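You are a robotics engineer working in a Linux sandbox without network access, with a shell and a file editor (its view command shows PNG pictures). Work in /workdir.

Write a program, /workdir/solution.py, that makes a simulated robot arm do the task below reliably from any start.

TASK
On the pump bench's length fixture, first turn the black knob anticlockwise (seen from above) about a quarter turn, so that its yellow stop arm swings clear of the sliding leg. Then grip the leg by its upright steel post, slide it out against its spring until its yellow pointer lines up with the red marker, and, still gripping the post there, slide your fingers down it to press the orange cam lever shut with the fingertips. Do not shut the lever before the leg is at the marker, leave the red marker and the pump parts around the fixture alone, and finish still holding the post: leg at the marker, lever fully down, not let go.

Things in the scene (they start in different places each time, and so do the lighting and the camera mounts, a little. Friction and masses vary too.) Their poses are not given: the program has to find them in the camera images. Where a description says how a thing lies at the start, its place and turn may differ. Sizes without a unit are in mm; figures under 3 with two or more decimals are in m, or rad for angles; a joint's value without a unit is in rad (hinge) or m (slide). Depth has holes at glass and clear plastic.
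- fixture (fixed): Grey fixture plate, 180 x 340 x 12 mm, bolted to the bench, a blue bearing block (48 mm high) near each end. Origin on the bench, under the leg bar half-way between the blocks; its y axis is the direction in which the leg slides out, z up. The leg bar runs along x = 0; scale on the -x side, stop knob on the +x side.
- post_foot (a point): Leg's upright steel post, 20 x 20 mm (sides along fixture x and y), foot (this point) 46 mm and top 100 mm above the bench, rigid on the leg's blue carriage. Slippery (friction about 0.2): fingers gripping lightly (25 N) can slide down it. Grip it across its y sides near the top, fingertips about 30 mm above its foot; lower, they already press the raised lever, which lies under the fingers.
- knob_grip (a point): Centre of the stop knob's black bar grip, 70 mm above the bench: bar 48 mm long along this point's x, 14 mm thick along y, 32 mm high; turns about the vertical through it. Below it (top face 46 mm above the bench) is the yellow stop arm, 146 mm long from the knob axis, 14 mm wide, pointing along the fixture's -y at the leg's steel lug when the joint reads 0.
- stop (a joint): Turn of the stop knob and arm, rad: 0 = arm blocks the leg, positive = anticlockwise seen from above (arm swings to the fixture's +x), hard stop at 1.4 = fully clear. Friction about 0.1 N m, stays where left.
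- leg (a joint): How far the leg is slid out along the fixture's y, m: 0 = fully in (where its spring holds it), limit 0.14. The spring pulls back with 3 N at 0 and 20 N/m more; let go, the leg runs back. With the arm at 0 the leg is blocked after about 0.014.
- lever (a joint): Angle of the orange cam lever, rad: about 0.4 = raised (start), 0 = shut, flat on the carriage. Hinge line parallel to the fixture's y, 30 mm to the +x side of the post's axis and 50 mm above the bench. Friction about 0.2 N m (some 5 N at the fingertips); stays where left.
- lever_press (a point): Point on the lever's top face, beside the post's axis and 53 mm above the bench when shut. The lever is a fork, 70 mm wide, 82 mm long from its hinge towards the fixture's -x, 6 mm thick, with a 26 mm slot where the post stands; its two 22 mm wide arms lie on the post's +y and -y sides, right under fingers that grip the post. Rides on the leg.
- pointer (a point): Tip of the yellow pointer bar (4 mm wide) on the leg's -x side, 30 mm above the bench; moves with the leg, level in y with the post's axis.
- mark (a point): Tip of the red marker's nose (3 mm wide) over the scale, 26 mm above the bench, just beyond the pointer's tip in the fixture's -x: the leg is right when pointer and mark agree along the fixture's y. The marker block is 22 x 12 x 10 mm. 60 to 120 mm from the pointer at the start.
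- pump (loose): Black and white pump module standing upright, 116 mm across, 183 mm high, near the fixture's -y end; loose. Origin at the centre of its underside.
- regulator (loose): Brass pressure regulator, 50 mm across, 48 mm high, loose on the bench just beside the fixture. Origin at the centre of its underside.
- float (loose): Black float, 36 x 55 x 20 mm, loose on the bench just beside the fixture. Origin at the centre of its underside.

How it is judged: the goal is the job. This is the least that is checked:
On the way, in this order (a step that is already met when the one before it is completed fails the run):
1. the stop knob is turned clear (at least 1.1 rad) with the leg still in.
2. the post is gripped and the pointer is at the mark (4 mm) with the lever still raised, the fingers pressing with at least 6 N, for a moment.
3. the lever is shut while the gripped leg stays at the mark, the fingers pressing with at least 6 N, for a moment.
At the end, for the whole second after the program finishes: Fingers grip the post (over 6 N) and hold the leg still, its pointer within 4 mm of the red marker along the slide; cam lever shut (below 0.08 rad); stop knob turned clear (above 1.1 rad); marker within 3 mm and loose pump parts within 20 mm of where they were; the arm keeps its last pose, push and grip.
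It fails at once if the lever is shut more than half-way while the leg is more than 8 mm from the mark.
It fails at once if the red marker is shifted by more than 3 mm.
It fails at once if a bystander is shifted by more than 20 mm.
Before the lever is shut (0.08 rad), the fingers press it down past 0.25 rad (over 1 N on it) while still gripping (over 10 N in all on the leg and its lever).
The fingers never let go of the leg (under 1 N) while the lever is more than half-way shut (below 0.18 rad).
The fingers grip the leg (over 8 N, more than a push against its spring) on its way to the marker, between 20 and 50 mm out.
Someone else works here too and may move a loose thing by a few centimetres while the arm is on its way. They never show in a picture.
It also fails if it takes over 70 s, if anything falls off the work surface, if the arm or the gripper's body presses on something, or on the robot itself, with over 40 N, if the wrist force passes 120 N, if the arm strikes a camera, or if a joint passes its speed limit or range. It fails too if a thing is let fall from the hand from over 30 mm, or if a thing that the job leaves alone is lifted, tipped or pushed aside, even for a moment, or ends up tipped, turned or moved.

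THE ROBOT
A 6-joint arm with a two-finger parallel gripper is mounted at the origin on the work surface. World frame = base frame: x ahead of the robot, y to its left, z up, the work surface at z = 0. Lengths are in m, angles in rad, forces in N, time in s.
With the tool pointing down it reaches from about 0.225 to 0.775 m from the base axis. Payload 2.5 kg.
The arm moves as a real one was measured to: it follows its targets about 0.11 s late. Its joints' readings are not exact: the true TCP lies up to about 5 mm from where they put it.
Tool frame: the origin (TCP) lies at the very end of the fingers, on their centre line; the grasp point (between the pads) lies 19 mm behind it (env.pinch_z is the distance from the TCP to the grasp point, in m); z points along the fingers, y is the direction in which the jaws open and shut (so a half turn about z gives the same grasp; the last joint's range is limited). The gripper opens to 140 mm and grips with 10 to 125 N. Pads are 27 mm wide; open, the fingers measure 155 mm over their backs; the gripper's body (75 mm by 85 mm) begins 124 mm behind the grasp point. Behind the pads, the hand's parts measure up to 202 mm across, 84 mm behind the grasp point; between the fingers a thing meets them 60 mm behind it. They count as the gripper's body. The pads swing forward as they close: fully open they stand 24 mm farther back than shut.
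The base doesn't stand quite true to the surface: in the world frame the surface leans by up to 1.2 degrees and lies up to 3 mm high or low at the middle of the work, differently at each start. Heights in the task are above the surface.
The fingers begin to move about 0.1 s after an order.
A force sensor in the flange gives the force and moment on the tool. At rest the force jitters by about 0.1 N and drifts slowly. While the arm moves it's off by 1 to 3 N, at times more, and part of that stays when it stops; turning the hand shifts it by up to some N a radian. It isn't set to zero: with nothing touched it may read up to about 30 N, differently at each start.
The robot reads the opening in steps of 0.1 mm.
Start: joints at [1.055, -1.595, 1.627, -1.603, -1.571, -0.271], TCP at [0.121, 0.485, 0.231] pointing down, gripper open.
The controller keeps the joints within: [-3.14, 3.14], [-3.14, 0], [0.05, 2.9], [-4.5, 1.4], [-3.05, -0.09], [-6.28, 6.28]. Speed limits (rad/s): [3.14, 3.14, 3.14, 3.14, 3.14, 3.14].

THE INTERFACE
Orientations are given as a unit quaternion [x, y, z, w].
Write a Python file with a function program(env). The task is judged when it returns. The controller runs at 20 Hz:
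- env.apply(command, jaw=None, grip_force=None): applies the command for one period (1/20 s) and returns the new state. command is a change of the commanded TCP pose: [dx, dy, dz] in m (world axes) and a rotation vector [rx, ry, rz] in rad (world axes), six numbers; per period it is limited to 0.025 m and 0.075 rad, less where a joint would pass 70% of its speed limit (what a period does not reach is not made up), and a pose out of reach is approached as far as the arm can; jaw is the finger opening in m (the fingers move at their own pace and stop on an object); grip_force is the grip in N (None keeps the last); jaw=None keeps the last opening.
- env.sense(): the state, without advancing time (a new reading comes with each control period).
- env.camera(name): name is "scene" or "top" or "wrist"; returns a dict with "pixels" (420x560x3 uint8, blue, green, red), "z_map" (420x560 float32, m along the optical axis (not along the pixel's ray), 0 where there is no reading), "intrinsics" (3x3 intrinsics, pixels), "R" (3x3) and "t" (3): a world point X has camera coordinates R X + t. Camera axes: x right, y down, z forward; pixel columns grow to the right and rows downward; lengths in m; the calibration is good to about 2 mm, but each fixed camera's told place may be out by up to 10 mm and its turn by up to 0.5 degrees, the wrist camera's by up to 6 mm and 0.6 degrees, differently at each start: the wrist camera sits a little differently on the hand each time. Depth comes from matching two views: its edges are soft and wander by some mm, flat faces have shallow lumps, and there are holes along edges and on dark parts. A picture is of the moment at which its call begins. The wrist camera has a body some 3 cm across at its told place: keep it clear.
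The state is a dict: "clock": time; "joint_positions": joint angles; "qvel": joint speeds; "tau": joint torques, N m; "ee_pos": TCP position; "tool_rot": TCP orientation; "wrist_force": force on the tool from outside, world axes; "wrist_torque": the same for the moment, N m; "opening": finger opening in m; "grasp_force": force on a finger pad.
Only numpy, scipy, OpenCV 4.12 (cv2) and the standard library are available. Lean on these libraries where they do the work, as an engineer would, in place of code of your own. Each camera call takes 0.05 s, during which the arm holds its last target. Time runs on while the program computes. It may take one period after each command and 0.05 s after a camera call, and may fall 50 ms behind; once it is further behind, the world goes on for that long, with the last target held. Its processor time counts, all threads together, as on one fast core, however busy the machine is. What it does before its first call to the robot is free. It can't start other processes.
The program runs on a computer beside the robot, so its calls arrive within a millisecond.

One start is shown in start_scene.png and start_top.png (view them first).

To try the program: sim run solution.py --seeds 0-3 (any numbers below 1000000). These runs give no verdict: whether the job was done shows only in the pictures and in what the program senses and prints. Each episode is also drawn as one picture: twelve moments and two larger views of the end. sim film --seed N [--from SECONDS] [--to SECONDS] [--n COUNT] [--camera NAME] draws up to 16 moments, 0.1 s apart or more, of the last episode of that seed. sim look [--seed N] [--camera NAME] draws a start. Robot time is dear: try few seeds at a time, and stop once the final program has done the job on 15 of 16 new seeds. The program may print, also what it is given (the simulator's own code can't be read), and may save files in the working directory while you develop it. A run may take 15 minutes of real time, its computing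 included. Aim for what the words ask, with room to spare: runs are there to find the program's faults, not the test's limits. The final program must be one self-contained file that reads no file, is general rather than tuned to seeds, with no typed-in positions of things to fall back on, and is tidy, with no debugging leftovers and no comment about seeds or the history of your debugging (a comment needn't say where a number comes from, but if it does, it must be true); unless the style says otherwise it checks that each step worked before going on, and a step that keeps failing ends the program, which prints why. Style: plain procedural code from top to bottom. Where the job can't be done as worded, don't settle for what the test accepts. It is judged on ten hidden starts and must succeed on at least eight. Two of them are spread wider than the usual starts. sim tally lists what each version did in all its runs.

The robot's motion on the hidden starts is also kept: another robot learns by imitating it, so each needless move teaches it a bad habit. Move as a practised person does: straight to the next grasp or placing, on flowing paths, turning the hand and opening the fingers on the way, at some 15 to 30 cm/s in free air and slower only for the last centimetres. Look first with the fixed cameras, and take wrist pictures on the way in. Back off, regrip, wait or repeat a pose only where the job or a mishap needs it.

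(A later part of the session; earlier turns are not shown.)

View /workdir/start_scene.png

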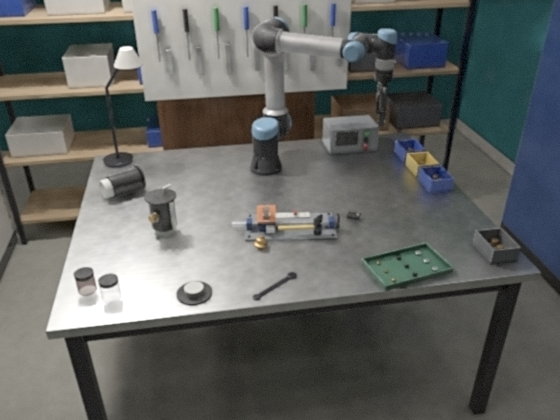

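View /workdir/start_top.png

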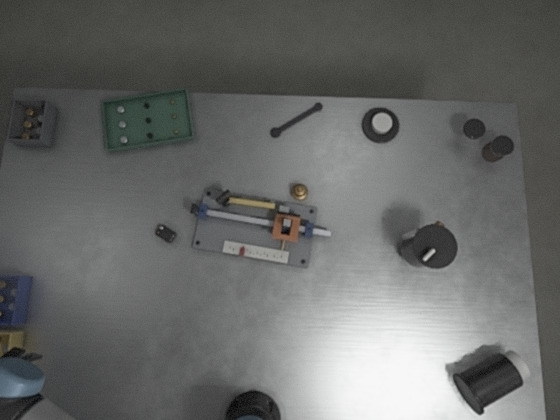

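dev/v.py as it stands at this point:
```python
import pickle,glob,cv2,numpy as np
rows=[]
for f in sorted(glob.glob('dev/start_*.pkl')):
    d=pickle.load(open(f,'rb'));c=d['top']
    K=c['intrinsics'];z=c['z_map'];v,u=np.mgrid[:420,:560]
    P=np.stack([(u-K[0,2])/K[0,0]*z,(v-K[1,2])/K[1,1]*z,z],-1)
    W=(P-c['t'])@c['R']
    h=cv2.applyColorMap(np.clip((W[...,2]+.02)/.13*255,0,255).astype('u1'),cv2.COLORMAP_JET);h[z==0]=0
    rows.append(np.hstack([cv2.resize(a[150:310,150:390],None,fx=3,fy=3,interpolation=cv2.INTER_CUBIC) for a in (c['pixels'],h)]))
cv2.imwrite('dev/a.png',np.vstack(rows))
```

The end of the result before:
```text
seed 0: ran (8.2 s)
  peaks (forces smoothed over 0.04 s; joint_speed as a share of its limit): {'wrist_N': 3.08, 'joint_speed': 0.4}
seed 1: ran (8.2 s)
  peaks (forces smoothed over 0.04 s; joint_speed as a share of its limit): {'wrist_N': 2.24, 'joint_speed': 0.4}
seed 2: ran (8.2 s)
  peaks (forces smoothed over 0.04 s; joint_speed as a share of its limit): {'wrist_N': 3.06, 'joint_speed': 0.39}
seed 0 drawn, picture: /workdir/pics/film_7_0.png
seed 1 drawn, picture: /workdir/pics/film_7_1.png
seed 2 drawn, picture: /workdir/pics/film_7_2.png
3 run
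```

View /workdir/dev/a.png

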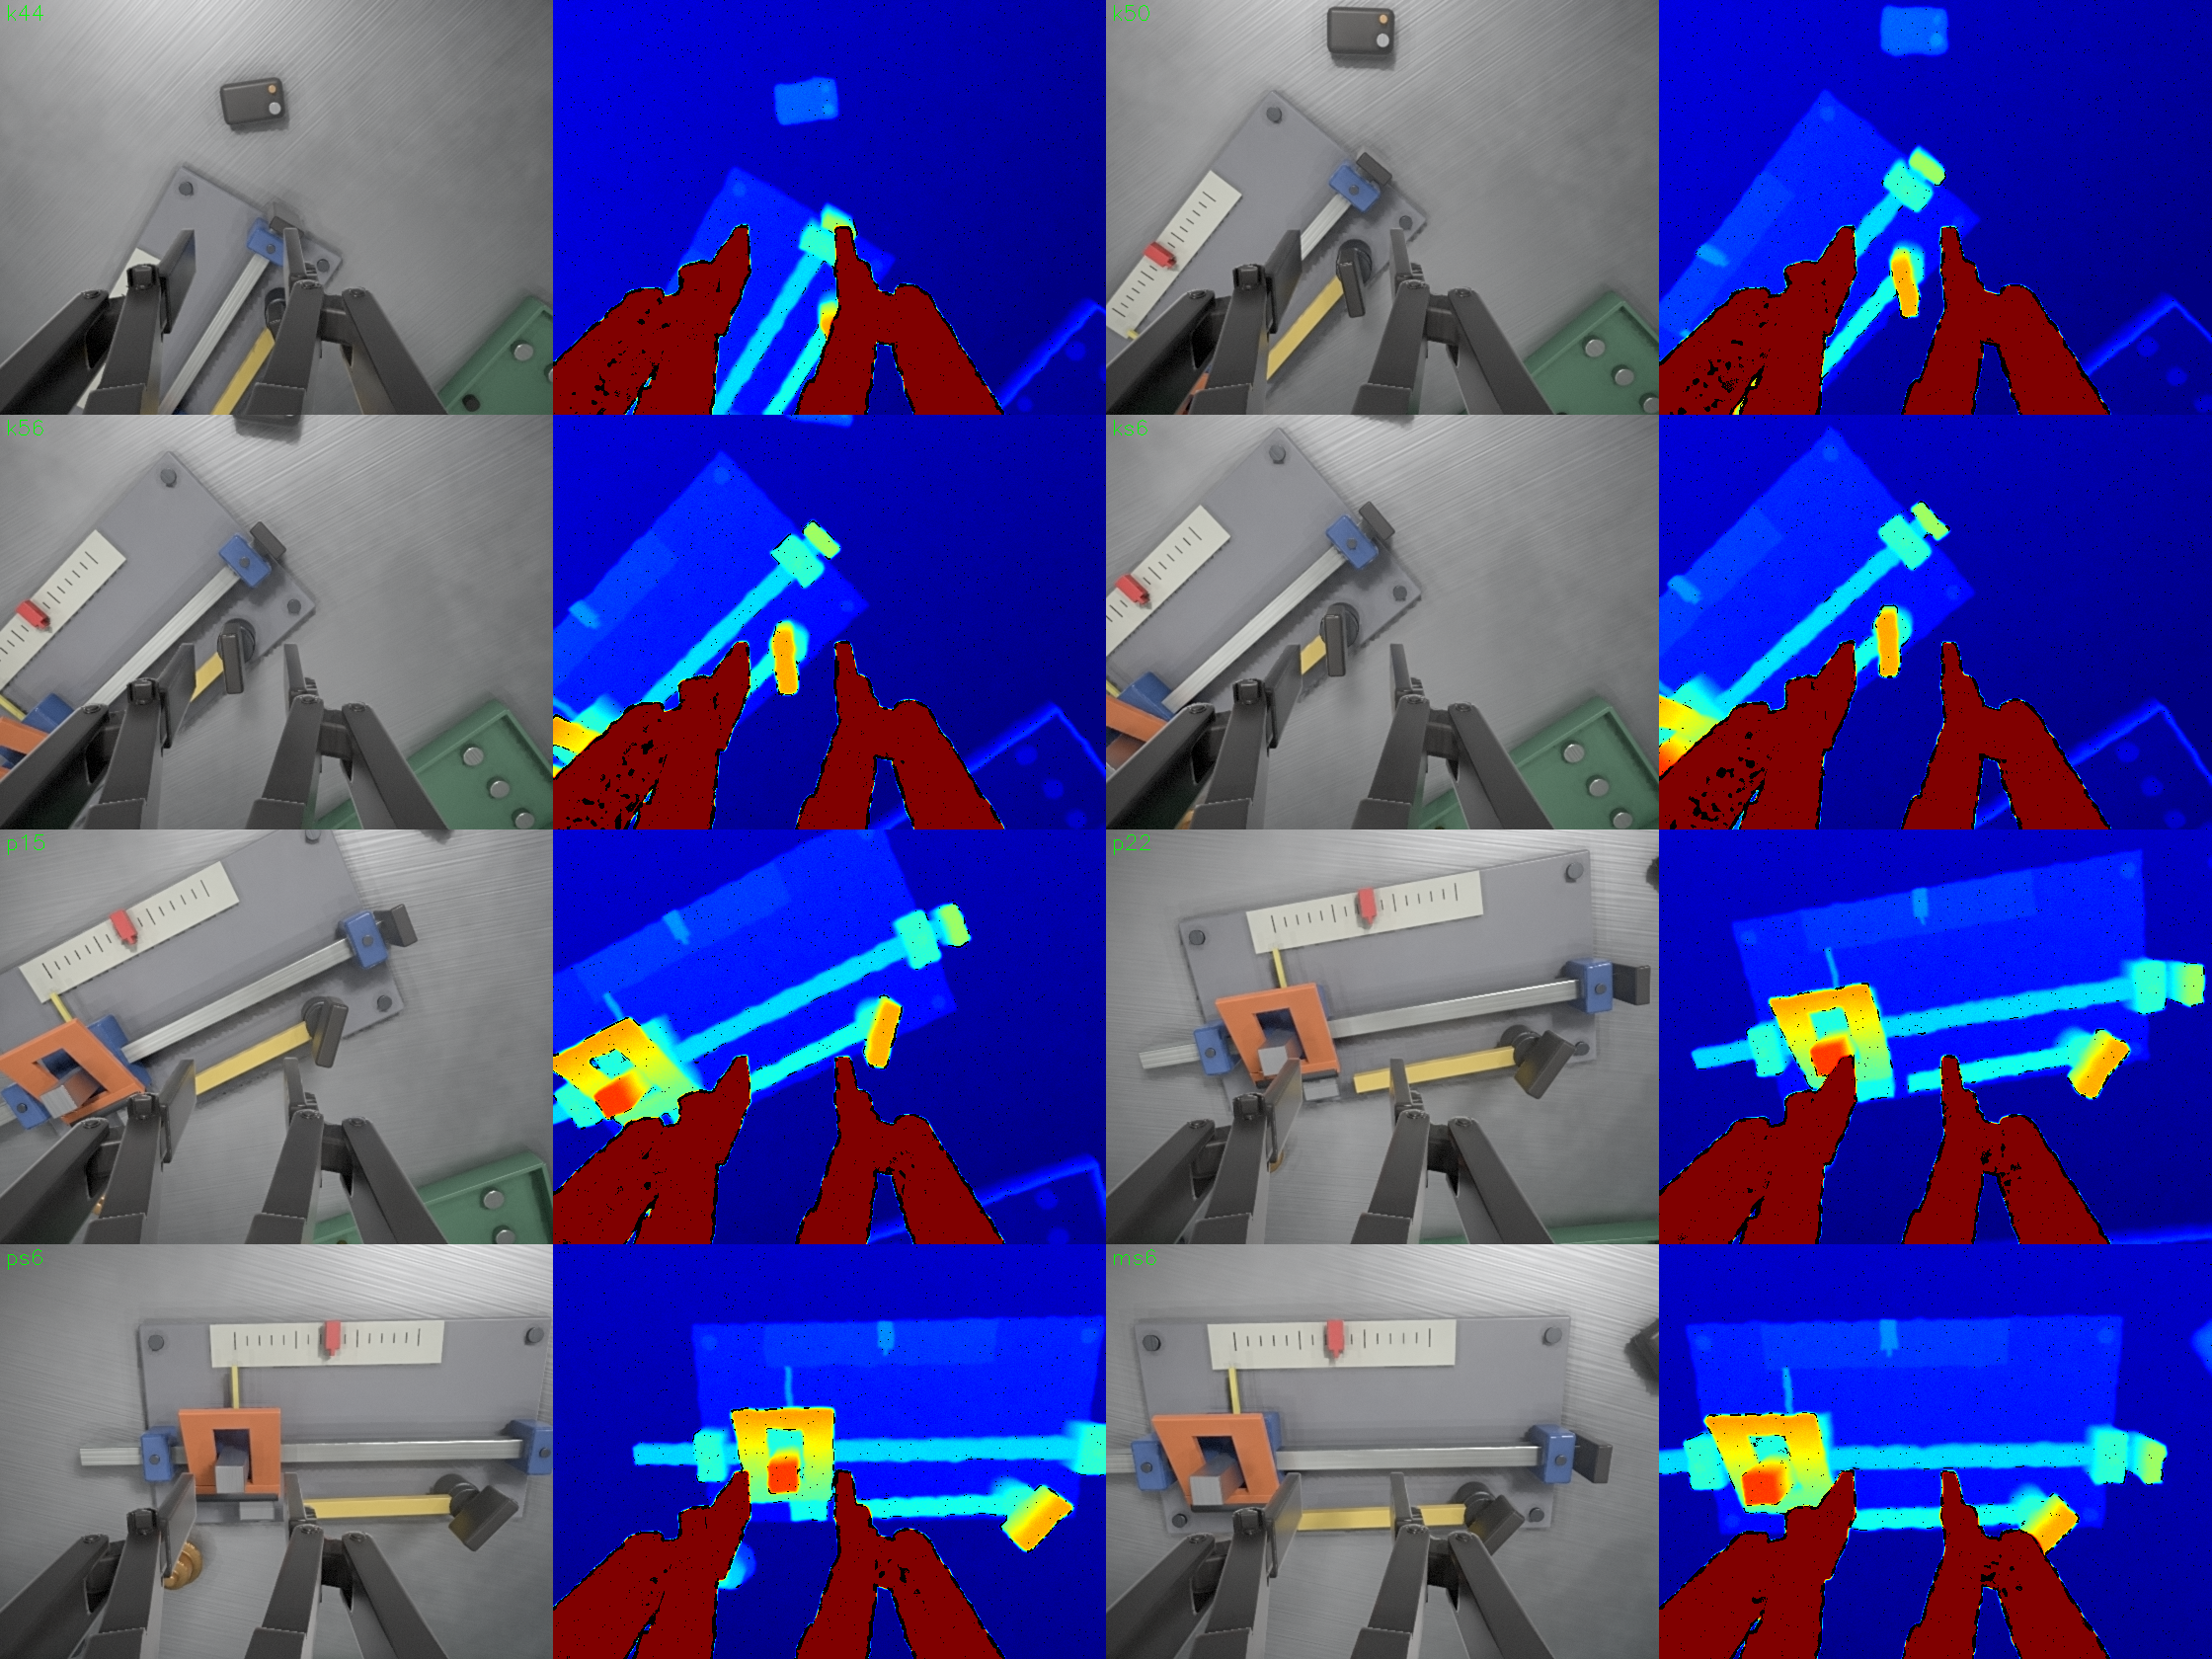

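```bash
cd /workdir; cat > solution.py <<'E'
"""Length fixture: turn the stop knob clear, slide the leg to the marker, press the lever shut.

The top camera finds the fixture; wrist pictures taken on the way in refine each grasp.
The hand works with its camera on the scale's side, so pointer and marker stay in view.
"""
from itertools import permutations
from types import SimpleNamespace

import cv2
import numpy as np
from scipy.spatial.transform import Rotation

PERIOD = 0.05
LAG_PERIODS = 4            # periods the arm needs to catch up with its target
TRIES = 3

# Sizes (m); heights are above the bench.
BLOCK_TOP = 0.048
BLOCK_SPACING = 0.31
KNOB_TOP = 0.086
KNOB_LENGTH = 0.048
KNOB_THICKNESS = 0.014
STOP_ARM_TOP = 0.046
POST_TOP = 0.100
POST_WIDTH = 0.020
POINTER_TOP = 0.031
MARKER_TOP = 0.026
LEVER_SHUT_TOP = 0.053
LEVER_HINGE_X = 0.030
PAD_HALF_WIDTH = 0.0135
OPEN_PAD_SETBACK = 0.024

# Fingertip heights (m).
HOVER_OVER_KNOB = 0.130
KNOB_GRIP_HEIGHT = 0.064
HOVER_OVER_POST = 0.128
POST_GRIP_HEIGHT = 0.080

STOP_GOAL = 1.34           # rad, just short of the hard stop
STOP_CLEAR = 1.2           # rad, least accepted
LEVER_SHUT = 0.05          # rad, most accepted
MARK_TOLERANCE = 0.0012
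KNOB_GRIP_FORCE = 30.0
POST_GRIP_FORCE = 25.0

# OpenCV hue ranges.
ORANGE, YELLOW, BLUE, RED = (4, 14), (16, 35), (100, 125), (170, 3)


class StepFailed(Exception):
    """A step could not be made to work; the message says why."""


# ---------------------------------------------------------------- geometry

def wrap(angle, period=2 * np.pi):
    return (angle + period / 2) % period - period / 2


def heading(vector):
    return np.arctan2(vector[1], vector[0])


def unit(vector):
    return vector / np.linalg.norm(vector)


def long_axis(points):
    """Unit direction in which the points are spread most."""
    return np.linalg.eigh(np.cov(points.T))[1][:, -1]


def fixture_axes(slide, up):
    """Rows: the fixture's x, y and z, given its rough y and the bench's normal."""
    across = unit(np.cross(slide, up))
    return np.array([across, np.cross(up, across), up])


# ---------------------------------------------------------------- pictures

def take_picture(env, name, shift=np.zeros(3)):
    """A picture with a world point for every pixel; shift corrects the camera's told place."""
    shot = env.camera(name)
    K, R, depth = shot["intrinsics"], shot["R"], shot["z_map"]
    eye = shift - R.T @ shot["t"]
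    to_ray = R.T @ np.linalg.inv(K)
    rows, cols = np.indices(depth.shape, dtype=np.float32)
    points = cv2.transform(cv2.merge([cols * depth, rows * depth, depth]), np.c_[to_ray, eye])
    hsv = cv2.cvtColor(cv2.GaussianBlur(shot["pixels"], (3, 3), 0), cv2.COLOR_BGR2HSV)
    return SimpleNamespace(points=points, valid=depth > 0, hsv=hsv, eye=eye, to_ray=to_ray)


def add_heights(view, up):
    """Fit the bench near the arm's reach and give every pixel its height above it."""
    points = view.points[::6, ::6][view.valid[::6, ::6]].astype(float)
    level = points @ up
    near = (abs(level) < 0.05) & (points[:, 0] > 0.2) & (np.hypot(*points[:, :2].T) < 0.85)
    points, level = points[near], level[near]
    if len(points) < 200:
        raise StepFailed("the bench is not in the picture")
    design = np.c_[points[:, :2], np.ones(len(points))]
    error = level - np.percentile(level, 25)
    for tolerance in (0.006, 0.005, 0.004, 0.004, 0.004):
        on_bench = abs(error) < tolerance
        plane = np.linalg.lstsq(design[on_bench], points[on_bench, 2], rcond=None)[0]
        error = points[:, 2] - design @ plane
    view.up = unit(np.r_[-plane[:2], 1.0])
    view.level = plane[2] * view.up[2]
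    view.height = cv2.transform(view.points, np.r_[view.up, -view.level][None])
    view.height[~view.valid] = np.nan


def colour_mask(view, hues, saturation):
    hue, (low, high) = view.hsv[..., 0], hues
    in_range = (hue >= low) & (hue <= high) if low < high else (hue >= low) | (hue <= high)
    return in_range & (view.hsv[..., 1] >= saturation) & (view.hsv[..., 2] >= 35)


def height_mask(view, low, high):
    return (view.height > low) & (view.height < high)


def blobs(mask, least):
    """(rows, cols) of each connected patch with at least `least` pixels, largest first."""
    _, labels, stats, _ = cv2.connectedComponentsWithStats(mask.astype(np.uint8))
    found = []
    for i in 1 + np.argsort(-stats[1:, cv2.CC_STAT_AREA]):
        left, top, width, height, area = stats[i]
        if area < least:
            break
        rows, cols = np.nonzero(labels[top:top + height, left:left + width] == i)
        found.append((rows + top, cols + left))
    return found


def at_height(view, pixels, height):
    """Where the pixels' rays meet the plane at that height above the bench."""
    rows, cols = pixels
    rays = np.c_[cols, rows, np.ones(len(rows))] @ view.to_ray.T
    reach = (view.level + height - view.eye @ view.up) / (rays @ view.up)
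    return view.eye + rays * reach[:, None]


def top_face(view, height, near, radius, least):
    """Points of the level face at that height lying closest to `near`, or None."""
    mask = height_mask(view, height - 0.006, height + 0.008).astype(np.uint8)
    mask = cv2.morphologyEx(mask, cv2.MORPH_CLOSE, np.ones((2, 2), np.uint8), anchor=(0, 0))
    mask = cv2.morphologyEx(mask, cv2.MORPH_OPEN, np.ones((3, 3), np.uint8))
    faces = [at_height(view, pixels, height) for pixels in blobs(mask, least)]
    gaps = [np.linalg.norm((face.mean(0) - near)[:2]) for face in faces]
    return faces[np.argmin(gaps)] if faces and min(gaps) < radius else None
E
cat > dev/ex.py <<'E'
import sys;sys.path.insert(0,'/workdir')
import pickle,glob,time
from solution import *
class E:
    def __init__(s,c):s.c=c
    def camera(s,n):return s.c
for f in sorted(glob.glob('dev/fly_*.pkl')):
    L,log=pickle.load(open(f,'rb'))
    t=take_picture(E(L[0][1]),'top');add_heights(t,np.array([0,0,1.]));print(f,t.up,t.level)
    for n,c,s in L[2:]:
        t0=time.process_time();v=take_picture(E(c),'w');add_heights(v,t.up);t1=time.process_time()-t0
        print(n,v.up.round(4),round(v.level,4),'ms',round(t1*1e3))
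        if n=='ps6':
            for nm,hu in(('o',ORANGE),('y',YELLOW),('b',BLUE),('r',RED)):
                for p in blobs(colour_mask(v,hu,70),40):print('   ',nm,len(p[0]),v.points[p][v.valid[p]].mean(0).round(3),np.nanpercentile(v.height[p],[10,50,90]).round(4),np.percentile(v.hsv[p],[5,50,95],axis=0).T.tolist())
            print(np.histogram(v.height[190:230,320:480],np.arange(0,.05,.002))[0], np.nanpercentile(v.height[v.height<.11][v.height[v.height<.11]>.094],[10,50,90]),np.nanpercentile(v.height[250:310,450:530][v.height[250:310,450:530]>.08],[10,50,90]))
    print([round(s['opening'],3) for c,s in log[:30]])
    print((np.array([s['ee_pos']-c[:3] for c,s in log[-12:]])*1e3).round(2))
E
python3 dev/ex.py
```

```text
dev/fly_0.5393.pkl [ 0.01943647 -0.00662496  0.99978914] 0.003618231627026133
k44 [0.0228 0.0071 0.9997] 0.0103 ms 12
k50 [0.0222 0.007  0.9997] 0.0101 ms 15
k56 [0.0222 0.0068 0.9997] 0.0101 ms 2
ks6 [0.0218 0.0064 0.9997] 0.0099 ms 2
p15 [0.0211 0.0056 0.9998] 0.009 ms 2
p22 [0.021  0.0041 0.9998] 0.0084 ms 2
ps6 [0.0204 0.0034 0.9998] 0.008 ms 2
    o 6404 [0.56  0.083 0.069] [0.0575 0.0741 0.0853] [[8.0, 10.0, 10.0], [90.0, 147.0, 156.0], [113.0, 183.0, 200.0]]
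    y 3018 [0.585 0.215 0.039] [0.0332 0.0454 0.0468] [[22.0, 23.0, 23.0], [79.0, 115.0, 124.0], [112.0, 202.0, 209.0]]
    y 914 [0.69  0.067 0.029] [0.0182 0.0339 0.0477] [[16.0, 17.0, 18.0], [80.0, 122.0, 140.0], [93.0, 127.0, 167.0]]
    y 332 [0.577 0.27  0.062] [0.0568 0.0669 0.0769] [[21.0, 22.0, 23.0], [71.0, 85.0, 96.0], [60.55, 70.0, 75.0]]
    y 250 [0.523 0.071 0.025] [0.0215 0.0276 0.0301] [[21.0, 25.0, 26.0], [71.0, 82.0, 91.0], [146.9, 192.0, 208.0]]
    b 1594 [0.589 0.025 0.04 ] [0.0332 0.0473 0.0488] [[110.0, 110.0, 112.0], [75.0, 107.0, 117.0], [88.0, 142.0, 159.0]]
    b 1562 [0.507 0.318 0.041] [0.0351 0.0473 0.0488] [[110.0, 110.0, 112.0], [72.0, 105.0, 117.0], [70.0, 131.5, 146.0]]
    r 470 [0.464 0.137 0.023] [0.0216 0.0253 0.0266] [[1.0, 1.0, 3.0], [76.45, 110.0, 119.0], [142.0, 196.0, 205.0]]
    r 107 [0.557 0.079 0.048] [0.0467 0.0498 0.0613] [[0.0, 3.0, 177.7], [72.3, 87.0, 105.39999999999998], [51.3, 69.0, 93.09999999999997]]
[   0    0    0    0    6  946 1228  195  103  110  101   94   96   80
  150  131  168  243 1591 1108    9    0    0    0] [0.09717936 0.09985762 0.10101652] [0.08171512 0.08528374 0.08653747]
ms6 [0.0204 0.0042 0.9998] 0.0083 ms 15
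[0.14, 0.14, 0.13, 0.118, 0.105, 0.093, 0.08, 0.068, 0.055, 0.05, 0.05, 0.05, 0.05, 0.05, 0.05, 0.05, 0.05, 0.05, 0.05, 0.05, 0.05, 0.05, 0.05, 0.05, 0.05, 0.05, 0.05, 0.05, 0.05, 0.05]
[[ 4.310e+00 -1.586e+01  4.110e+00]
 [ 3.690e+00 -1.368e+01  3.530e+00]
 [ 2.950e+00 -1.084e+01  2.870e+00]
 [ 2.020e+00 -7.650e+00  1.980e+00]
 [ 1.200e+00 -4.570e+00  1.190e+00]
 [ 5.000e-01 -2.150e+00  5.500e-01]
 [ 1.700e-01 -8.100e-01  2.000e-01]
 [ 4.000e-02 -2.300e-01  7.000e-02]
 [ 1.000e-02 -6.000e-02  5.000e-02]
 [-0.000e+00 -3.000e-02 -2.000e-02]
 [ 1.000e-02 -2.000e-02  0.000e+00]
 [ 2.000e-02  0.000e+00  1.000e-02]]
dev/fly_0.6084.pkl [ 0.00326606 -0.01258132  0.99991552] 0.004848749850221275
k44 [ 0.0144 -0.0062  0.9999] 0.009 ms 4
k50 [ 0.0139 -0.0059  0.9999] 0.0093 ms 4
k56 [ 0.0135 -0.006   0.9999] 0.0093 ms 3
ks6 [ 0.0135 -0.0061  0.9999] 0.0095 ms 4
p15 [ 0.0119 -0.0047  0.9999] 0.0077 ms 3
p22 [ 0.0095 -0.0045  0.9999] 0.0054 ms 4
ps6 [ 0.0076 -0.0044  1.    ] 0.004 ms 3
    o 6794 [ 0.565 -0.102  0.072] [0.057  0.0718 0.084 ] [[10.0, 11.0, 11.0], [88.0, 145.0, 155.0], [89.0, 168.0, 178.0]]
    y 3255 [ 0.657 -0.009  0.042] [0.0317 0.0453 0.0467] [[22.0, 22.0, 23.0], [80.0, 120.0, 132.0], [99.0, 187.0, 192.0]]
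    y 357 [0.678 0.049 0.066] [0.0567 0.0664 0.0773] [[20.8, 22.0, 23.0], [81.0, 121.0, 142.0], [39.0, 56.0, 63.0]]
    y 233 [ 0.525 -0.091  0.025] [0.0166 0.0263 0.0295] [[18.6, 25.0, 26.0], [73.0, 85.0, 98.0], [126.0, 170.0, 184.0]]
    y 79 [ 0.683 -0.145  0.02 ] [0.0198 0.0215 0.0238] [[18.0, 19.0, 20.0], [72.0, 80.0, 101.1], [58.0, 99.0, 170.1]]
    b 1402 [ 0.558 -0.167  0.045] [0.0387 0.0475 0.0488] [[110.0, 110.0, 111.0], [74.0, 103.0, 121.0], [86.0, 129.0, 142.0]]
    b 1000 [0.642 0.121 0.037] [0.0212 0.0403 0.0477] [[109.0, 110.0, 112.0], [80.0, 114.0, 138.0], [42.0, 69.0, 126.0]]
    b 769 [ 0.564 -0.102  0.053] [0.0454 0.0469 0.0743] [[110.0, 111.0, 116.0], [73.0, 122.0, 146.0], [38.0, 53.0, 70.59999999999991]]
    r 563 [0.519 0.024 0.024] [0.0202 0.0254 0.0267] [[0.0, 1.0, 2.0], [76.1, 130.0, 141.0], [85.1, 164.0, 174.0]]
[   0    0    0    0   13 1701 1801  117   78   69   54   44   43   63
   52   44   63   99 1118  981   11    0    0    0] [0.09723064 0.09994207 0.10104335] [0.08192857 0.08549635 0.08670134]
ms6 [ 0.0079 -0.0035  1.    ] 0.0048 ms 5
[0.14, 0.14, 0.13, 0.118, 0.105, 0.093, 0.08, 0.068, 0.055, 0.05, 0.05, 0.05, 0.05, 0.05, 0.05, 0.05, 0.05, 0.05, 0.05, 0.05, 0.05, 0.05, 0.05, 0.05, 0.05, 0.05, 0.05, 0.05, 0.05, 0.05]
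[[-4.660e+00 -1.577e+01  4.130e+00]
 [-4.060e+00 -1.359e+01  3.540e+00]
 [-3.250e+00 -1.075e+01  2.780e+00]
 [-2.340e+00 -7.530e+00  1.950e+00]
 [-1.410e+00 -4.460e+00  1.150e+00]
 [-7.000e-01 -2.040e+00  5.200e-01]
 [-3.000e-01 -7.400e-01  1.700e-01]
 [-1.100e-01 -2.100e-01  3.000e-02]
 [-2.000e-02 -4.000e-02  0.000e+00]
 [-3.000e-02 -1.000e-02 -4.000e-02]
 [ 4.000e-02  0.000e+00  2.000e-02]
 [ 0.000e+00  2.000e-02  2.000e-02]]
dev/fly_0.6312.pkl [-0.00673586 -0.01532178  0.99985993] 0.0028705716609410225
k44 [-5.000e-04 -1.560e-02  9.999e-01] -0.0059 ms 3
k50 [-6.000e-04 -1.630e-02  9.999e-01] -0.0059 ms 3
k56 [-5.000e-04 -1.690e-02  9.999e-01] -0.0058 ms 3
ks6 [-5.000e-04 -1.720e-02  9.999e-01] -0.0057 ms 3
p15 [ 7.000e-04 -1.800e-02  9.998e-01] -0.0048 ms 3
p22 [ 0.0018 -0.0194  0.9998] -0.0038 ms 3
ps6 [ 0.0023 -0.0196  0.9998] -0.0033 ms 3
    o 6560 [ 0.592 -0.067  0.063] [0.0561 0.0697 0.0811] [[10.0, 11.0, 11.0], [92.0, 143.0, 153.0], [105.0, 191.0, 203.0]]
    y 2894 [0.678 0.026 0.04 ] [0.0365 0.0454 0.0466] [[19.0, 19.0, 19.0], [80.0, 121.0, 136.0], [95.0, 194.0, 203.0]]
    y 1972 [ 0.705 -0.116  0.021] [0.016 0.025 0.041] [[16.0, 18.0, 19.0], [84.55000000000001, 122.0, 159.0], [104.0, 163.0, 221.0]]
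    y 206 [ 0.552 -0.057  0.02 ] [0.0201 0.0265 0.0295] [[19.0, 23.0, 24.0], [71.0, 87.0, 97.0], [154.0, 189.0, 205.0]]
    y 126 [0.701 0.085 0.068] [0.0646 0.0713 0.0784] [[17.0, 18.0, 19.0], [78.25, 120.5, 137.0], [36.0, 43.0, 51.0]]
    b 1263 [ 0.588 -0.132  0.039] [0.0417 0.0475 0.0487] [[110.0, 111.0, 112.0], [76.0, 103.0, 111.0], [71.1, 119.0, 135.0]]
    b 834 [0.66  0.158 0.036] [0.0236 0.0412 0.047 ] [[109.0, 110.0, 112.0], [75.0, 113.0, 138.0], [39.0, 60.0, 119.0]]
    b 461 [ 0.592 -0.068  0.047] [0.0453 0.0472 0.0682] [[110.0, 112.0, 116.0], [73.0, 111.0, 138.0], [36.0, 50.0, 66.0]]
    r 478 [0.539 0.045 0.021] [0.0203 0.0251 0.0265] [[1.0, 1.0, 2.0], [74.0, 115.0, 124.0], [94.7, 175.5, 185.0]]
[   0    0    0    0   17 1666 1878  124   68   70   51   43   58   43
   66   61   49  112 1225  815    3    0    0    0] [0.09717783 0.0997733  0.10097399] [0.08196143 0.08525901 0.08655803]
ms6 [ 0.0023 -0.0189  0.9998] -0.0036 ms 3
[0.14, 0.14, 0.13, 0.118, 0.105, 0.093, 0.08, 0.068, 0.055, 0.05, 0.05, 0.05, 0.05, 0.05, 0.05, 0.05, 0.05, 0.05, 0.05, 0.05, 0.05, 0.05, 0.05, 0.05, 0.05, 0.05, 0.05, 0.05, 0.05, 0.05]
[[-3.910e+00 -1.598e+01  4.120e+00]
 [-3.410e+00 -1.377e+01  3.480e+00]
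 [-2.740e+00 -1.087e+01  2.740e+00]
 [-1.960e+00 -7.660e+00  1.940e+00]
 [-1.240e+00 -4.520e+00  1.130e+00]
 [-6.400e-01 -2.040e+00  4.700e-01]
 [-2.700e-01 -7.600e-01  1.600e-01]
 [-1.200e-01 -2.300e-01  2.000e-02]
 [-6.000e-02 -3.000e-02 -3.000e-02]
 [-3.000e-02  0.000e+00 -3.000e-02]
 [-4.000e-02  4.000e-02 -3.000e-02]
 [-0.000e+00  1.000e-02 -0.000e+00]]
```

```bash
cd /workdir; sed -i 's/^POINTER_TOP = 0.031/LEG_BAR_TOP = 0.038\nPOINTER_TOP = 0.030/' solution.py; cat >> solution.py <<'E'


# ---------------------------------------------------------------- finding things

def survey_fixture(view):
    """Rough layout from the top camera: axes, knob, post and the stop arm's turn."""
    levers = blobs(colour_mask(view, ORANGE, 65) & height_mask(view, 0.045, 0.095), 120)
    blocks = blobs(colour_mask(view, BLUE, 55) & height_mask(view, 0.030, 0.060), 15)
    levers = [view.points[pixels].mean(0) for pixels in levers]
    blocks = [at_height(view, pixels, BLOCK_TOP).mean(0) for pixels in blocks]

    # The lever lies on the line between the two bearing blocks, nearer the inner one.
    best, least = None, 0.04
    for lever in levers:
        for inner, outer in permutations(blocks, 2):
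            axes = fixture_axes(outer - inner, view.up)
            aside, along, _ = axes @ (lever - inner)
            misfit = abs(np.linalg.norm(outer - inner) - BLOCK_SPACING) + abs(aside) / 2
            if 0 < along < BLOCK_SPACING / 2 and misfit < least:
                best, least = (axes, inner, along), misfit
    if best is None:
        return None
    axes, inner, along = best
    post = inner + along * axes[1] + (POST_TOP - BLOCK_TOP) * view.up

    local = cv2.transform(view.points, np.c_[axes, -axes @ post])
    x, y = local[..., 0], local[..., 1]
    knob_side = (x > 0.02) & (x < 0.10) & (y > 0.04) & (y < BLOCK_SPACING - along)
    bars = blobs(knob_side & height_mask(view, 0.068, 0.100), 20)
    yellow = knob_side & colour_mask(view, YELLOW, 50) & height_mask(view, 0.030, 0.055)
    if not bars or yellow.sum() < 30:
        return None
    bar = at_height(view, bars[0], KNOB_TOP)
    stop_arm = at_height(view, np.nonzero(yellow), STOP_ARM_TOP)
    stop = wrap(heading(long_axis(stop_arm)) - heading(axes[1]), np.pi)
    return SimpleNamespace(axes=axes, post=post, knob=bar.mean(0),
                           bar_heading=heading(long_axis(bar)), stop=stop)


def camera_mount_error(view, state):
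    """How far the wrist camera misplaces the open finger pads, in the tool frame, or None."""
    tool = Rotation.from_quat(state["tool_rot"]).as_matrix()
    points = (view.points[view.valid] - state["ee_pos"]) @ tool
    points = points[(abs(points[:, 0]) < 0.025) & (points[:, 2] > -0.07) & (points[:, 2] < 0)]
    seen = []
    for side in (-1, 1):
        pad = points[abs(points[:, 1] - side * state["opening"] / 2) < 0.014]
        if len(pad) < 300:
            return None
        shank = pad[pad[:, 2] < -0.035]
        edge = np.percentile(shank[:, 0], 96)
        face = np.median(shank[abs(shank[:, 0] - edge + PAD_HALF_WIDTH) < 0.007, 1])
        tip = np.percentile(pad[abs(pad[:, 1] - face) < 0.001, 2], 99)
        seen.append([edge - PAD_HALF_WIDTH, face, tip + OPEN_PAD_SETBACK])
    return np.mean(seen, axis=0)


def find_knob(view, near):
    """Centre of the knob bar's top face and the bar's heading, or None unless all of it shows."""
    face = top_face(view, KNOB_TOP, near, 0.035, 400)
    if face is None:
        return None
    along = long_axis(face)
    length = np.sqrt(12) * np.std(face @ along)
    thickness = np.sqrt(12) * np.std(face @ np.cross(view.up, along))
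    if abs(length - KNOB_LENGTH) > 0.006 or abs(thickness - KNOB_THICKNESS) > 0.004:
        return None
    return face.mean(0), heading(along)


def find_post(view, near, axes):
    """Centre of the post's top face and the fixture's axes, or None unless all of it shows."""
    face = top_face(view, POST_TOP, near, 0.03, 300)
    if face is None:
        return None
    sides = np.sqrt(12) * np.std(face @ axes[:2].T, axis=0)
    if max(abs(sides - POST_WIDTH)) > 0.004:
        return None
    post = face.mean(0)
    bar = view.points[height_mask(view, LEG_BAR_TOP - 0.005, LEG_BAR_TOP + 0.004)]
    x, y, _ = axes @ (bar - post).T
    bar = bar[(abs(x) < 0.02) & (y > 0.06) & (y < 0.21)]
    if len(bar) < 500:
        return None
    slide = long_axis(bar)
    return post, fixture_axes(slide * np.sign(slide @ axes[1]), view.up)


def scale_side_point(view, hues, height, post, axes, y_range):
    """Centre of the largest patch of that colour on the scale's side of the leg, or None."""
    for pixels in blobs(colour_mask(view, hues, 55), 60):
        centre = at_height(view, pixels, height).mean(0)
        x, y, _ = axes @ (centre - post)
        if (-0.13 < x < -0.045 and y_range[0] < y < y_range[1]
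                and abs(np.nanmedian(view.height[pixels]) - height) < 0.012):
            return centre
    return None


def gap_to_marker(view, post, axes):
    """How much further out the leg must go for the pointer to meet the marker, or None."""
    pointer = scale_side_point(view, YELLOW, POINTER_TOP, post, axes, (-0.02, 0.02))
    marker = scale_side_point(view, RED, MARKER_TOP, post, axes, (-0.08, 0.16))
    if pointer is None or marker is None:
        return None
    return (marker - pointer) @ axes[1]


def lever_angle(view, post, axes):
    """The lever's angle from the height of its free end, or None."""
    orange = colour_mask(view, ORANGE, 70) & height_mask(view, 0.04, 0.10)
    x, y, _ = axes @ (view.points[orange] - post).T
    end = (x < -0.025) & (x > -0.045) & (abs(y) < 0.03)
    if end.sum() < 100:
        return None
    return np.median(np.arctan2(view.height[orange][end] - LEVER_SHUT_TOP, LEVER_HINGE_X - x[end]))


# ---------------------------------------------------------------- moving the arm
# A pose is [x, y, z, yaw, lean about x, lean about y] with the fingers pointing down.
# Moves are queued as per-period steps; moves that overlap add up to one flowing path.

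def orientation(pose):
    return Rotation.from_rotvec([*pose[4:], 0]) * Rotation.from_euler("xz", [np.pi, pose[3]])


def start_arm(env):
    state = env.sense()
    turn = Rotation.from_quat(state["tool_rot"])
    pose = np.r_[state["ee_pos"], heading(turn.apply([1, 0, 0])), 0, 0]
    return SimpleNamespace(env=env, state=state, pose=pose, turn=turn, queue=np.zeros((0, 6)),
                           jaw=None, grip=None, up=None, mount_error=np.zeros(3))


def planned_pose(arm):
    return arm.pose + arm.queue.sum(0)


def queue_move(arm, position=None, yaw=None, speed=0.25, turn_rate=1.1, ramp=0.4, after=0):
    """Queue a smooth move on from the planned pose, starting in `after` periods."""
    start = planned_pose(arm)
    goal = np.r_[start[:3] if position is None else position,
                 start[3] if yaw is None else yaw, -arm.up[1], arm.up[0]]
    change = goal - start
    cruise = max(np.linalg.norm(change[:3]) / speed, abs(change[3]) / turn_rate, PERIOD)
    profile = np.convolve(np.ones(int(np.ceil(cruise / PERIOD))),
                          np.hanning(round(ramp / PERIOD) + 2)[1:-1])
    end = after + len(profile)
    arm.queue = np.pad(arm.queue, ((0, max(0, end - len(arm.queue))), (0, 0)))
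    arm.queue[after:end] += np.outer(profile / profile.sum(), change)


def step(arm):
    """Run one control period of the queued motion."""
    change = arm.queue[0] if len(arm.queue) else np.zeros(6)
    arm.queue = arm.queue[1:]
    arm.pose = arm.pose + change
    turn = orientation(arm.pose)
    command = np.r_[change[:3], (turn * arm.turn.inv()).as_rotvec()]
    arm.turn = turn
    arm.state = arm.env.apply(command, jaw=arm.jaw, grip_force=arm.grip)


def run(arm, leave=0):
    """Run the queue until `leave` periods of it are left; a negative number adds a rest."""
    for _ in range(len(arm.queue) - leave):
        step(arm)


def wrist_picture(arm):
    shift = -Rotation.from_quat(arm.state["tool_rot"]).apply(arm.mount_error)
    view = take_picture(arm.env, "wrist", shift)
    add_heights(view, arm.up)
    return view


def look_for(arm, what, find):
    """Take wrist pictures, moving on between them, until find(view) gives an answer."""
    for _ in range(TRIES + 1):
        answer = find(wrist_picture(arm))
        if answer is not None:
            return answer
        for _ in range(LAG_PERIODS):
            step(arm)
    raise StepFailed(f"the wrist camera cannot make out {what}")


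def lower_to(arm, position):
    """Descend around a part, starting as the approach ends; False if the fingers land on it."""
    queue_move(arm, position, speed=0.12, ramp=0.35, after=max(0, len(arm.queue) - 4))
    free = arm.state["wrist_force"] @ arm.up
    while len(arm.queue):
        step(arm)
        if arm.state["wrist_force"] @ arm.up - free > 15:
            arm.queue = arm.queue[:0]
            return False
    return True


def holding(arm, width):
    return arm.state["grasp_force"] > 10 and abs(arm.state["opening"] - width) < 0.004


def close_on(arm, width, force):
    """Shut the fingers; True once they hold something of that width."""
    arm.jaw, arm.grip = 0.0, force
    for _ in range(30):
        before = arm.state["opening"]
        step(arm)
        if holding(arm, width) and abs(arm.state["opening"] - before) < 0.0003:
            return True
    return False


def release_and_rise(arm, opening, rise):
    """Open the fingers and, once they are off the part, queue the move up."""
    arm.jaw = opening
    for _ in range(10):
        step(arm)
        if arm.state["grasp_force"] < 1:
            break
    queue_move(arm, arm.pose[:3] + rise * arm.up, speed=0.2, ramp=0.3)


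# ---------------------------------------------------------------- the job

def look_at_bench(arm):
    """Find the fixture and correct the wrist camera's mounting before setting off."""
    for _ in range(TRIES):
        view = take_picture(arm.env, "top")
        add_heights(view, np.array([0.0, 0.0, 1.0]))
        fixture = survey_fixture(view)
        error = camera_mount_error(take_picture(arm.env, "wrist"), arm.state)
        if fixture is not None and error is not None:
            arm.up, arm.mount_error = view.up, error
            return fixture
    raise StepFailed("the top camera cannot find the fixture" if fixture is None
                     else "the wrist camera cannot see the finger pads")


def post_yaw(axes):
    """Hand yaw that closes the jaws along the slide, with the camera over the scale."""
    return heading(-axes[0]) % (2 * np.pi)


def turn_knob(arm, fixture):
    """Turn the stop clear; returns with the hand rising off the knob."""
    knob, stop = fixture.knob, fixture.stop
    mid_turn = post_yaw(fixture.axes) - STOP_GOAL / 2
    yaw = mid_turn + wrap(fixture.bar_heading - mid_turn, np.pi)
    for _ in range(TRIES):
        arm.jaw = 0.08
        queue_move(arm, knob + (HOVER_OVER_KNOB - KNOB_TOP) * arm.up, yaw, speed=0.29, ramp=0.7)
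        run(arm, leave=6)
        knob, bar = look_for(arm, "the stop knob", lambda view: find_knob(view, knob))
        fixture.post = fixture.post + knob - fixture.knob
        fixture.knob = knob
        yaw += wrap(bar - yaw, np.pi)
        arm.jaw = 0.045
        queue_move(arm, knob + (HOVER_OVER_KNOB - KNOB_TOP) * arm.up, yaw, speed=0.1, ramp=0.3)
        if (lower_to(arm, knob + (KNOB_GRIP_HEIGHT - KNOB_TOP) * arm.up)
                and close_on(arm, KNOB_THICKNESS, KNOB_GRIP_FORCE)):
            queue_move(arm, yaw=yaw + STOP_GOAL - stop)
            free = arm.state["wrist_torque"] @ arm.up
            while len(arm.queue):
                step(arm)
                if free - arm.state["wrist_torque"] @ arm.up > 0.8:    # on the hard stop
                    arm.queue = arm.queue[:0]
            run(arm, leave=-1)

        release_and_rise(arm, 0.06, HOVER_OVER_POST - KNOB_GRIP_HEIGHT)
        run(arm, leave=6)
        _, bar = look_for(arm, "the stop knob", lambda view: find_knob(view, knob))
        turned = STOP_GOAL / 2 + wrap(bar - yaw - STOP_GOAL / 2, np.pi)
        stop, yaw = stop + turned, yaw + turned
        print(f"stop knob at {stop:.2f} rad")
        if stop > STOP_CLEAR:
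            return
        run(arm)
    raise StepFailed("the stop knob will not turn clear")


def grip_post(arm, fixture):
    """Grip the post near its top, across its y sides."""
    hover = (HOVER_OVER_POST - POST_TOP) * arm.up
    for _ in range(TRIES):
        queue_move(arm, fixture.post + hover, post_yaw(fixture.axes), speed=0.27, ramp=0.5,
                   after=max(0, len(arm.queue) - 4))
        run(arm, leave=2)
        fixture.post, fixture.axes = look_for(
            arm, "the post", lambda view: find_post(view, fixture.post, fixture.axes))
        arm.jaw = 0.045
        queue_move(arm, fixture.post + hover, post_yaw(fixture.axes), speed=0.1, ramp=0.25)
        if (lower_to(arm, fixture.post + (POST_GRIP_HEIGHT - POST_TOP) * arm.up)
                and close_on(arm, POST_WIDTH, POST_GRIP_FORCE)):
            return
        release_and_rise(arm, 0.06, HOVER_OVER_POST - POST_GRIP_HEIGHT)
    raise StepFailed("the fingers cannot grip the post")


def slide_to_marker(arm, axes):
    """Slide the gripped leg until a picture shows the pointer at the marker."""
    for moves_left in range(TRIES + 1, -1, -1):
        if not holding(arm, POST_WIDTH):
            raise StepFailed("the fingers lost the post")
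        gap = look_for(arm, "the pointer and the marker",
                       lambda view: gap_to_marker(view, arm.state["ee_pos"], axes))
        print(f"pointer {gap * 1000:.1f} mm short of the marker")
        if abs(gap) < MARK_TOLERANCE:
            return
        if moves_left:
            queue_move(arm, arm.pose[:3] + gap * axes[1], speed=0.12)
            free = arm.state["wrist_force"] @ axes[1]
            for _ in range(len(arm.queue) + LAG_PERIODS):
                step(arm)
                if abs(arm.state["wrist_force"] @ axes[1] - free) > 30:
                    raise StepFailed("the leg is blocked")
    raise StepFailed("the pointer will not settle at the marker")


def press_lever(arm, axes):
    """Slide the fingers down the post until the lever lies flat and stops them."""
    free = arm.state["wrist_force"] @ arm.up
    flat = arm.pose[:3] + (LEVER_SHUT_TOP - POST_GRIP_HEIGHT) * arm.up
    queue_move(arm, flat + 0.005 * arm.up, speed=0.04, ramp=0.3)
    for attempt in range(TRIES):
        queue_move(arm, flat - 0.006 * (attempt + 1) * arm.up, speed=0.01, ramp=0.2,
                   after=max(0, len(arm.queue) - 4))
        while len(arm.queue) and arm.state["wrist_force"] @ arm.up - free < 30 + 12 * attempt:
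            step(arm)
        arm.queue = arm.queue[:0]
        run(arm, leave=-LAG_PERIODS)
        angle = look_for(arm, "the lever", lambda view: lever_angle(view, arm.state["ee_pos"], axes))
        print(f"lever at {angle:.3f} rad")
        if angle < LEVER_SHUT:
            return
    raise StepFailed("the lever will not shut")


def program(env):
    arm = start_arm(env)
    try:
        fixture = look_at_bench(arm)
        turn_knob(arm, fixture)
        grip_post(arm, fixture)
        slide_to_marker(arm, fixture.axes)
        press_lever(arm, fixture.axes)
        slide_to_marker(arm, fixture.axes)
        print("done: holding the leg at the marker with the lever shut")
    except StepFailed as reason:
        print(f"stopped: {reason}")
E
cat > dev/ex.py <<'E'
import sys;sys.path.insert(0,'/workdir')
import pickle,glob,time
from solution import *
np.set_printoptions(precision=4,suppress=True)
class E:
    def __init__(s,c):s.c=c
    def camera(s,n):return s.c
for f in sorted(glob.glob('dev/fly_*.pkl')):
    L,log=pickle.load(open(f,'rb'))
    t=take_picture(E(L[0][1]),'top');add_heights(t,np.array([0,0,1.]));F=survey_fixture(t)
    err=camera_mount_error(take_picture(E(L[1][1]),'w'),L[1][2])
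    print(f,'err',err,'knob',F.knob,F.bar_heading,'post',F.post,heading(F.axes[0]),'stop',F.stop)
    for n,c,s in L[2:]:
        v=take_picture(E(c),'w',-Rotation.from_quat(s['tool_rot']).apply(err));add_heights(v,t.up)
        k=find_knob(v,F.knob);p=find_post(v,F.post,F.axes)
        print(n,k and (k[0],round(wrap(k[1],np.pi),3)),p and (p[0],round(heading(p[1][0]),4),gap_to_marker(v,*p),lever_angle(v,*p)))
for f in sorted(glob.glob('dev/start_*.pkl')):
    d=pickle.load(open(f,'rb'))
    t=take_picture(E(d['top']),'top');add_heights(t,np.array([0,0,1.]));F=survey_fixture(t)
    print(camera_mount_error(take_picture(E(d['wrist']),'w'),d['s']),F.axes@(F.knob-F.post),F.stop,wrap(F.bar_heading-heading(F.axes[0]),np.pi))
E
python3 dev/ex.py
```

```text
dev/fly_0.5393.pkl err [-0.0019 -0.0045 -0.0027] knob [0.5534 0.2957 0.0808] 2.8799206769678323 post [0.564  0.1019 0.0934] 0.27047297058183783 stop 0.010787734290233386
k44 None None
k50 (array([0.5609, 0.2872, 0.079 ]), np.float64(-0.41)) None
k56 (array([0.5614, 0.286 , 0.079 ]), np.float64(-0.416)) None
ks6 (array([0.5618, 0.2858, 0.0791]), np.float64(-0.42)) None
p15 (array([0.5615, 0.2836, 0.0788]), np.float64(-0.394)) (array([0.5705, 0.0919, 0.0937]), np.float64(0.2761), np.float64(0.07895107365852205), np.float64(0.43866621596341865))
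p22 (array([0.561 , 0.2821, 0.0787]), np.float64(-0.423)) (array([0.5693, 0.0891, 0.0934]), np.float64(0.2751), np.float64(0.07875572926782937), np.float64(0.4467357481229846))
ps6 (array([0.5612, 0.2815, 0.0789]), np.float64(-0.397)) (array([0.5698, 0.0892, 0.0934]), np.float64(0.2758), np.float64(0.0784926186251422), np.float64(0.44601463369353866))
ms6 None (array([0.5701, 0.0906, 0.0936]), np.float64(0.277), np.float64(0.07882258694195202), np.float64(0.44165765227482295))
dev/fly_0.6084.pkl err [-0.0026  0.0013 -0.0044] knob [0.6777 0.0635 0.0894] 2.3027403021599873 post [ 0.5822 -0.1072  0.1016] -0.2931657461583249 stop 0.022618521394970337
k44 None None
k50 (array([0.6684, 0.0669, 0.082 ]), np.float64(-0.958)) None
k56 (array([0.67  , 0.0645, 0.0822]), np.float64(-0.923)) None
ks6 (array([0.6698, 0.0648, 0.0825]), np.float64(-0.928)) None
p15 (array([0.669 , 0.0625, 0.0816]), np.float64(-0.925)) (array([ 0.5745, -0.105 ,  0.0959]), np.float64(-0.2764), np.float64(0.10891792999350687), np.float64(0.41848535811281273))
p22 (array([0.6681, 0.0614, 0.0809]), np.float64(-0.956)) (array([ 0.5738, -0.106 ,  0.095 ]), np.float64(-0.2873), np.float64(0.1084042633617608), np.float64(0.41919510756376943))
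ps6 (array([0.6674, 0.0618, 0.0807]), np.float64(-0.952)) (array([ 0.5732, -0.1069,  0.0947]), np.float64(-0.2845), np.float64(0.10771762530981938), np.float64(0.41989405480525743))
ms6 (array([0.6676, 0.0627, 0.0813]), np.float64(-0.927)) (array([ 0.5744, -0.1054,  0.0955]), np.float64(-0.2836), np.float64(0.10855686978391559), np.float64(0.4186954353984854))
dev/fly_0.6312.pkl err [-0.0035  0.0005 -0.0025] knob [0.6952 0.104  0.0952] 2.066523082123237 post [ 0.6076 -0.0676  0.1059] -0.24261587010882923 stop 0.04951679107272078
k44 None None
k50 (array([0.689 , 0.1049, 0.0797]), np.float64(-0.928)) None
k56 (array([0.6901, 0.1041, 0.0798]), np.float64(-0.923)) None
ks6 (array([0.6906, 0.1037, 0.0799]), np.float64(-0.915)) (array([ 0.6027, -0.0672,  0.091 ]), np.float64(-0.2456), np.float64(0.09629026951494758), np.float64(0.37263428120031417))
p15 (array([0.6888, 0.102 , 0.0801]), np.float64(-0.91)) (array([ 0.6008, -0.069 ,  0.0911]), np.float64(-0.246), np.float64(0.09592844188809259), np.float64(0.3837866680917159))
p22 (array([0.6876, 0.1005, 0.0805]), np.float64(-0.917)) (array([ 0.5997, -0.07  ,  0.0913]), np.float64(-0.24), np.float64(0.09537427456043988), np.float64(0.38591428881060375))
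ps6 (array([0.6877, 0.1003, 0.0807]), np.float64(-0.901)) (array([ 0.6002, -0.0709,  0.0915]), np.float64(-0.2444), np.float64(0.09486373114017627), np.float64(0.3832051542128643))
ms6 (array([0.6872, 0.1014, 0.0803]), np.float64(-0.911)) (array([ 0.5996, -0.0697,  0.0913]), np.float64(-0.2422), np.float64(0.09533500573998159), np.float64(0.3882380125548885))
[-0.0035  0.0005 -0.0025] [ 0.0438  0.1874 -0.014 ] 0.04951679107272078 -0.8324537013577267
[ 0.001  -0.0002 -0.0063] [ 0.0437  0.1917 -0.014 ] 0.035114535062978236 -0.5219569326977949
[-0.0027  0.0012 -0.0043] [ 0.0422  0.1908 -0.014 ] 0.022618521394970337 -0.5456866052714808
[-0.0018 -0.0045 -0.0025] [ 0.0418  0.1895 -0.014 ] 0.010787734290233386 -0.5321449472037987
```

```bash
cd /workdir; python3 - <<'E'
s=open('solution.py').read()
a=s.index('def slide_to_marker');b=s.index('def press_lever')
s=s[:a]+'''def measure_gap(arm, axes):
    if not holding(arm, POST_WIDTH):
        raise StepFailed("the fingers lost the post")
    return look_for(arm, "the pointer and the marker",
                    lambda view: gap_to_marker(view, arm.state["ee_pos"], axes))


def pull(arm, axes, leave):
    """Like run, but gives up if the leg resists far more than its spring would."""
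    free = arm.state["wrist_force"] @ axes[1]
    for _ in range(len(arm.queue) - leave):
        step(arm)
        if abs(arm.state["wrist_force"] @ axes[1] - free) > 30:
            raise StepFailed("the leg is blocked")


def slide_to_marker(arm, axes):
    """Slide the gripped leg until a picture at rest shows the pointer at the marker."""
    gap = measure_gap(arm, axes)
    for _ in range(TRIES):
        if abs(gap) < MARK_TOLERANCE:
            break
        queue_move(arm, arm.pose[:3] + gap * axes[1], speed=0.12, ramp=0.5)
        if abs(gap) > 0.02:    # a second look while slowing down trims the end of the slide
            pull(arm, axes, leave=5)
            gap = measure_gap(arm, axes)
            goal = planned_pose(arm)[:3]
            trim = gap - (goal - arm.state["ee_pos"]) @ axes[1]
            queue_move(arm, goal + trim * axes[1], speed=0.05, ramp=0.25)
        pull(arm, axes, leave=-LAG_PERIODS)
        gap = measure_gap(arm, axes)
    print(f"pointer {gap * 1000:+.1f} mm from the marker")
    if abs(gap) >= MARK_TOLERANCE:
        raise StepFailed("the pointer will not settle at the marker")


'''+s[b:]
open('solution.py','w').write(s)
E
cat > dev/tail.py <<'E'


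_program=program
def program(env):
    import pickle,sys
    log=[];pics=[]
    class W:
        def sense(s):return env.sense()
        def camera(s,n):
            c=env.camera(n);pics.append((n,c,env.sense(),len(log)));return c
        def apply(s,c,jaw=None,grip_force=None):
            st=env.apply(c,jaw=jaw,grip_force=grip_force);f=sys._getframe(1);names=[]
            while f.f_code.co_name!='program':names.append(f.f_code.co_name);f=f.f_back
            log.append((c,st,names[-1],names[-2]));return st
    try:_program(W())
    finally:
        tag='%.4f'%(pics[0][1]['t'][0]);print('log',tag)
        pickle.dump((pics,log),open('/workdir/dev/log_%s.pkl'%tag,'wb'))
E
cat > dev/show.py <<'E'
import pickle,sys,numpy as np,cv2
from scipy.spatial.transform import Rotation as Ro
pics,log=pickle.load(open('dev/log_%s.pkl'%sys.argv[1],'rb'))
f0=log[0][1]['wrist_force'];t0=log[0][1]['wrist_torque']
np.set_printoptions(precision=1,suppress=True,linewidth=200,floatmode='fixed')
for i,(c,s,a,b) in enumerate(log):
    if i<int(sys.argv[2]):continue
    R=Ro.from_quat(s['tool_rot']).as_matrix()
    print('%5.2f %-8s %-8s'%(s['clock'],a[:8],b[:8]),s['ee_pos']*1e3,'yaw %.3f'%(np.arctan2(R[1,0],R[0,0])%6.283),'v%3.0f'%(np.linalg.norm(c[:3])*2e4),'F',(s['wrist_force']-f0)@R*[1,1,-1],'Mz %.2f'%(s['wrist_torque']-t0)[2],'o %.1f g %.1f'%(s['opening']*1e3,s['grasp_force']),'PIC'*sum(p[3]==i+1 for p in pics))
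ims=[p[1]['pixels'] for p in pics[2:]]
while len(ims)%3:ims.append(ims[0]*0)
cv2.imwrite('dev/a.png',np.vstack([np.hstack(ims[k:k+3]) for k in range(0,len(ims),3)]))
E
cat solution.py dev/tail.py > dev/logged.py; sim run dev/logged.py --seeds 0
```

```text
seed 0: ran (13.95 s)
  peaks (forces smoothed over 0.04 s; joint_speed as a share of its limit): {'wrist_N': 62.88, 'joint_speed': 0.35}
  printed:
    stop knob at 1.34 rad
    pointer +0.7 mm from the marker
    lever at 0.154 rad
    lever at -0.002 rad
    pointer +0.2 mm from the marker
    done: holding the leg at the marker with the lever shut
    log -0.0335
seed 0 drawn, picture: /workdir/pics/film_8_0.png
1 run
```

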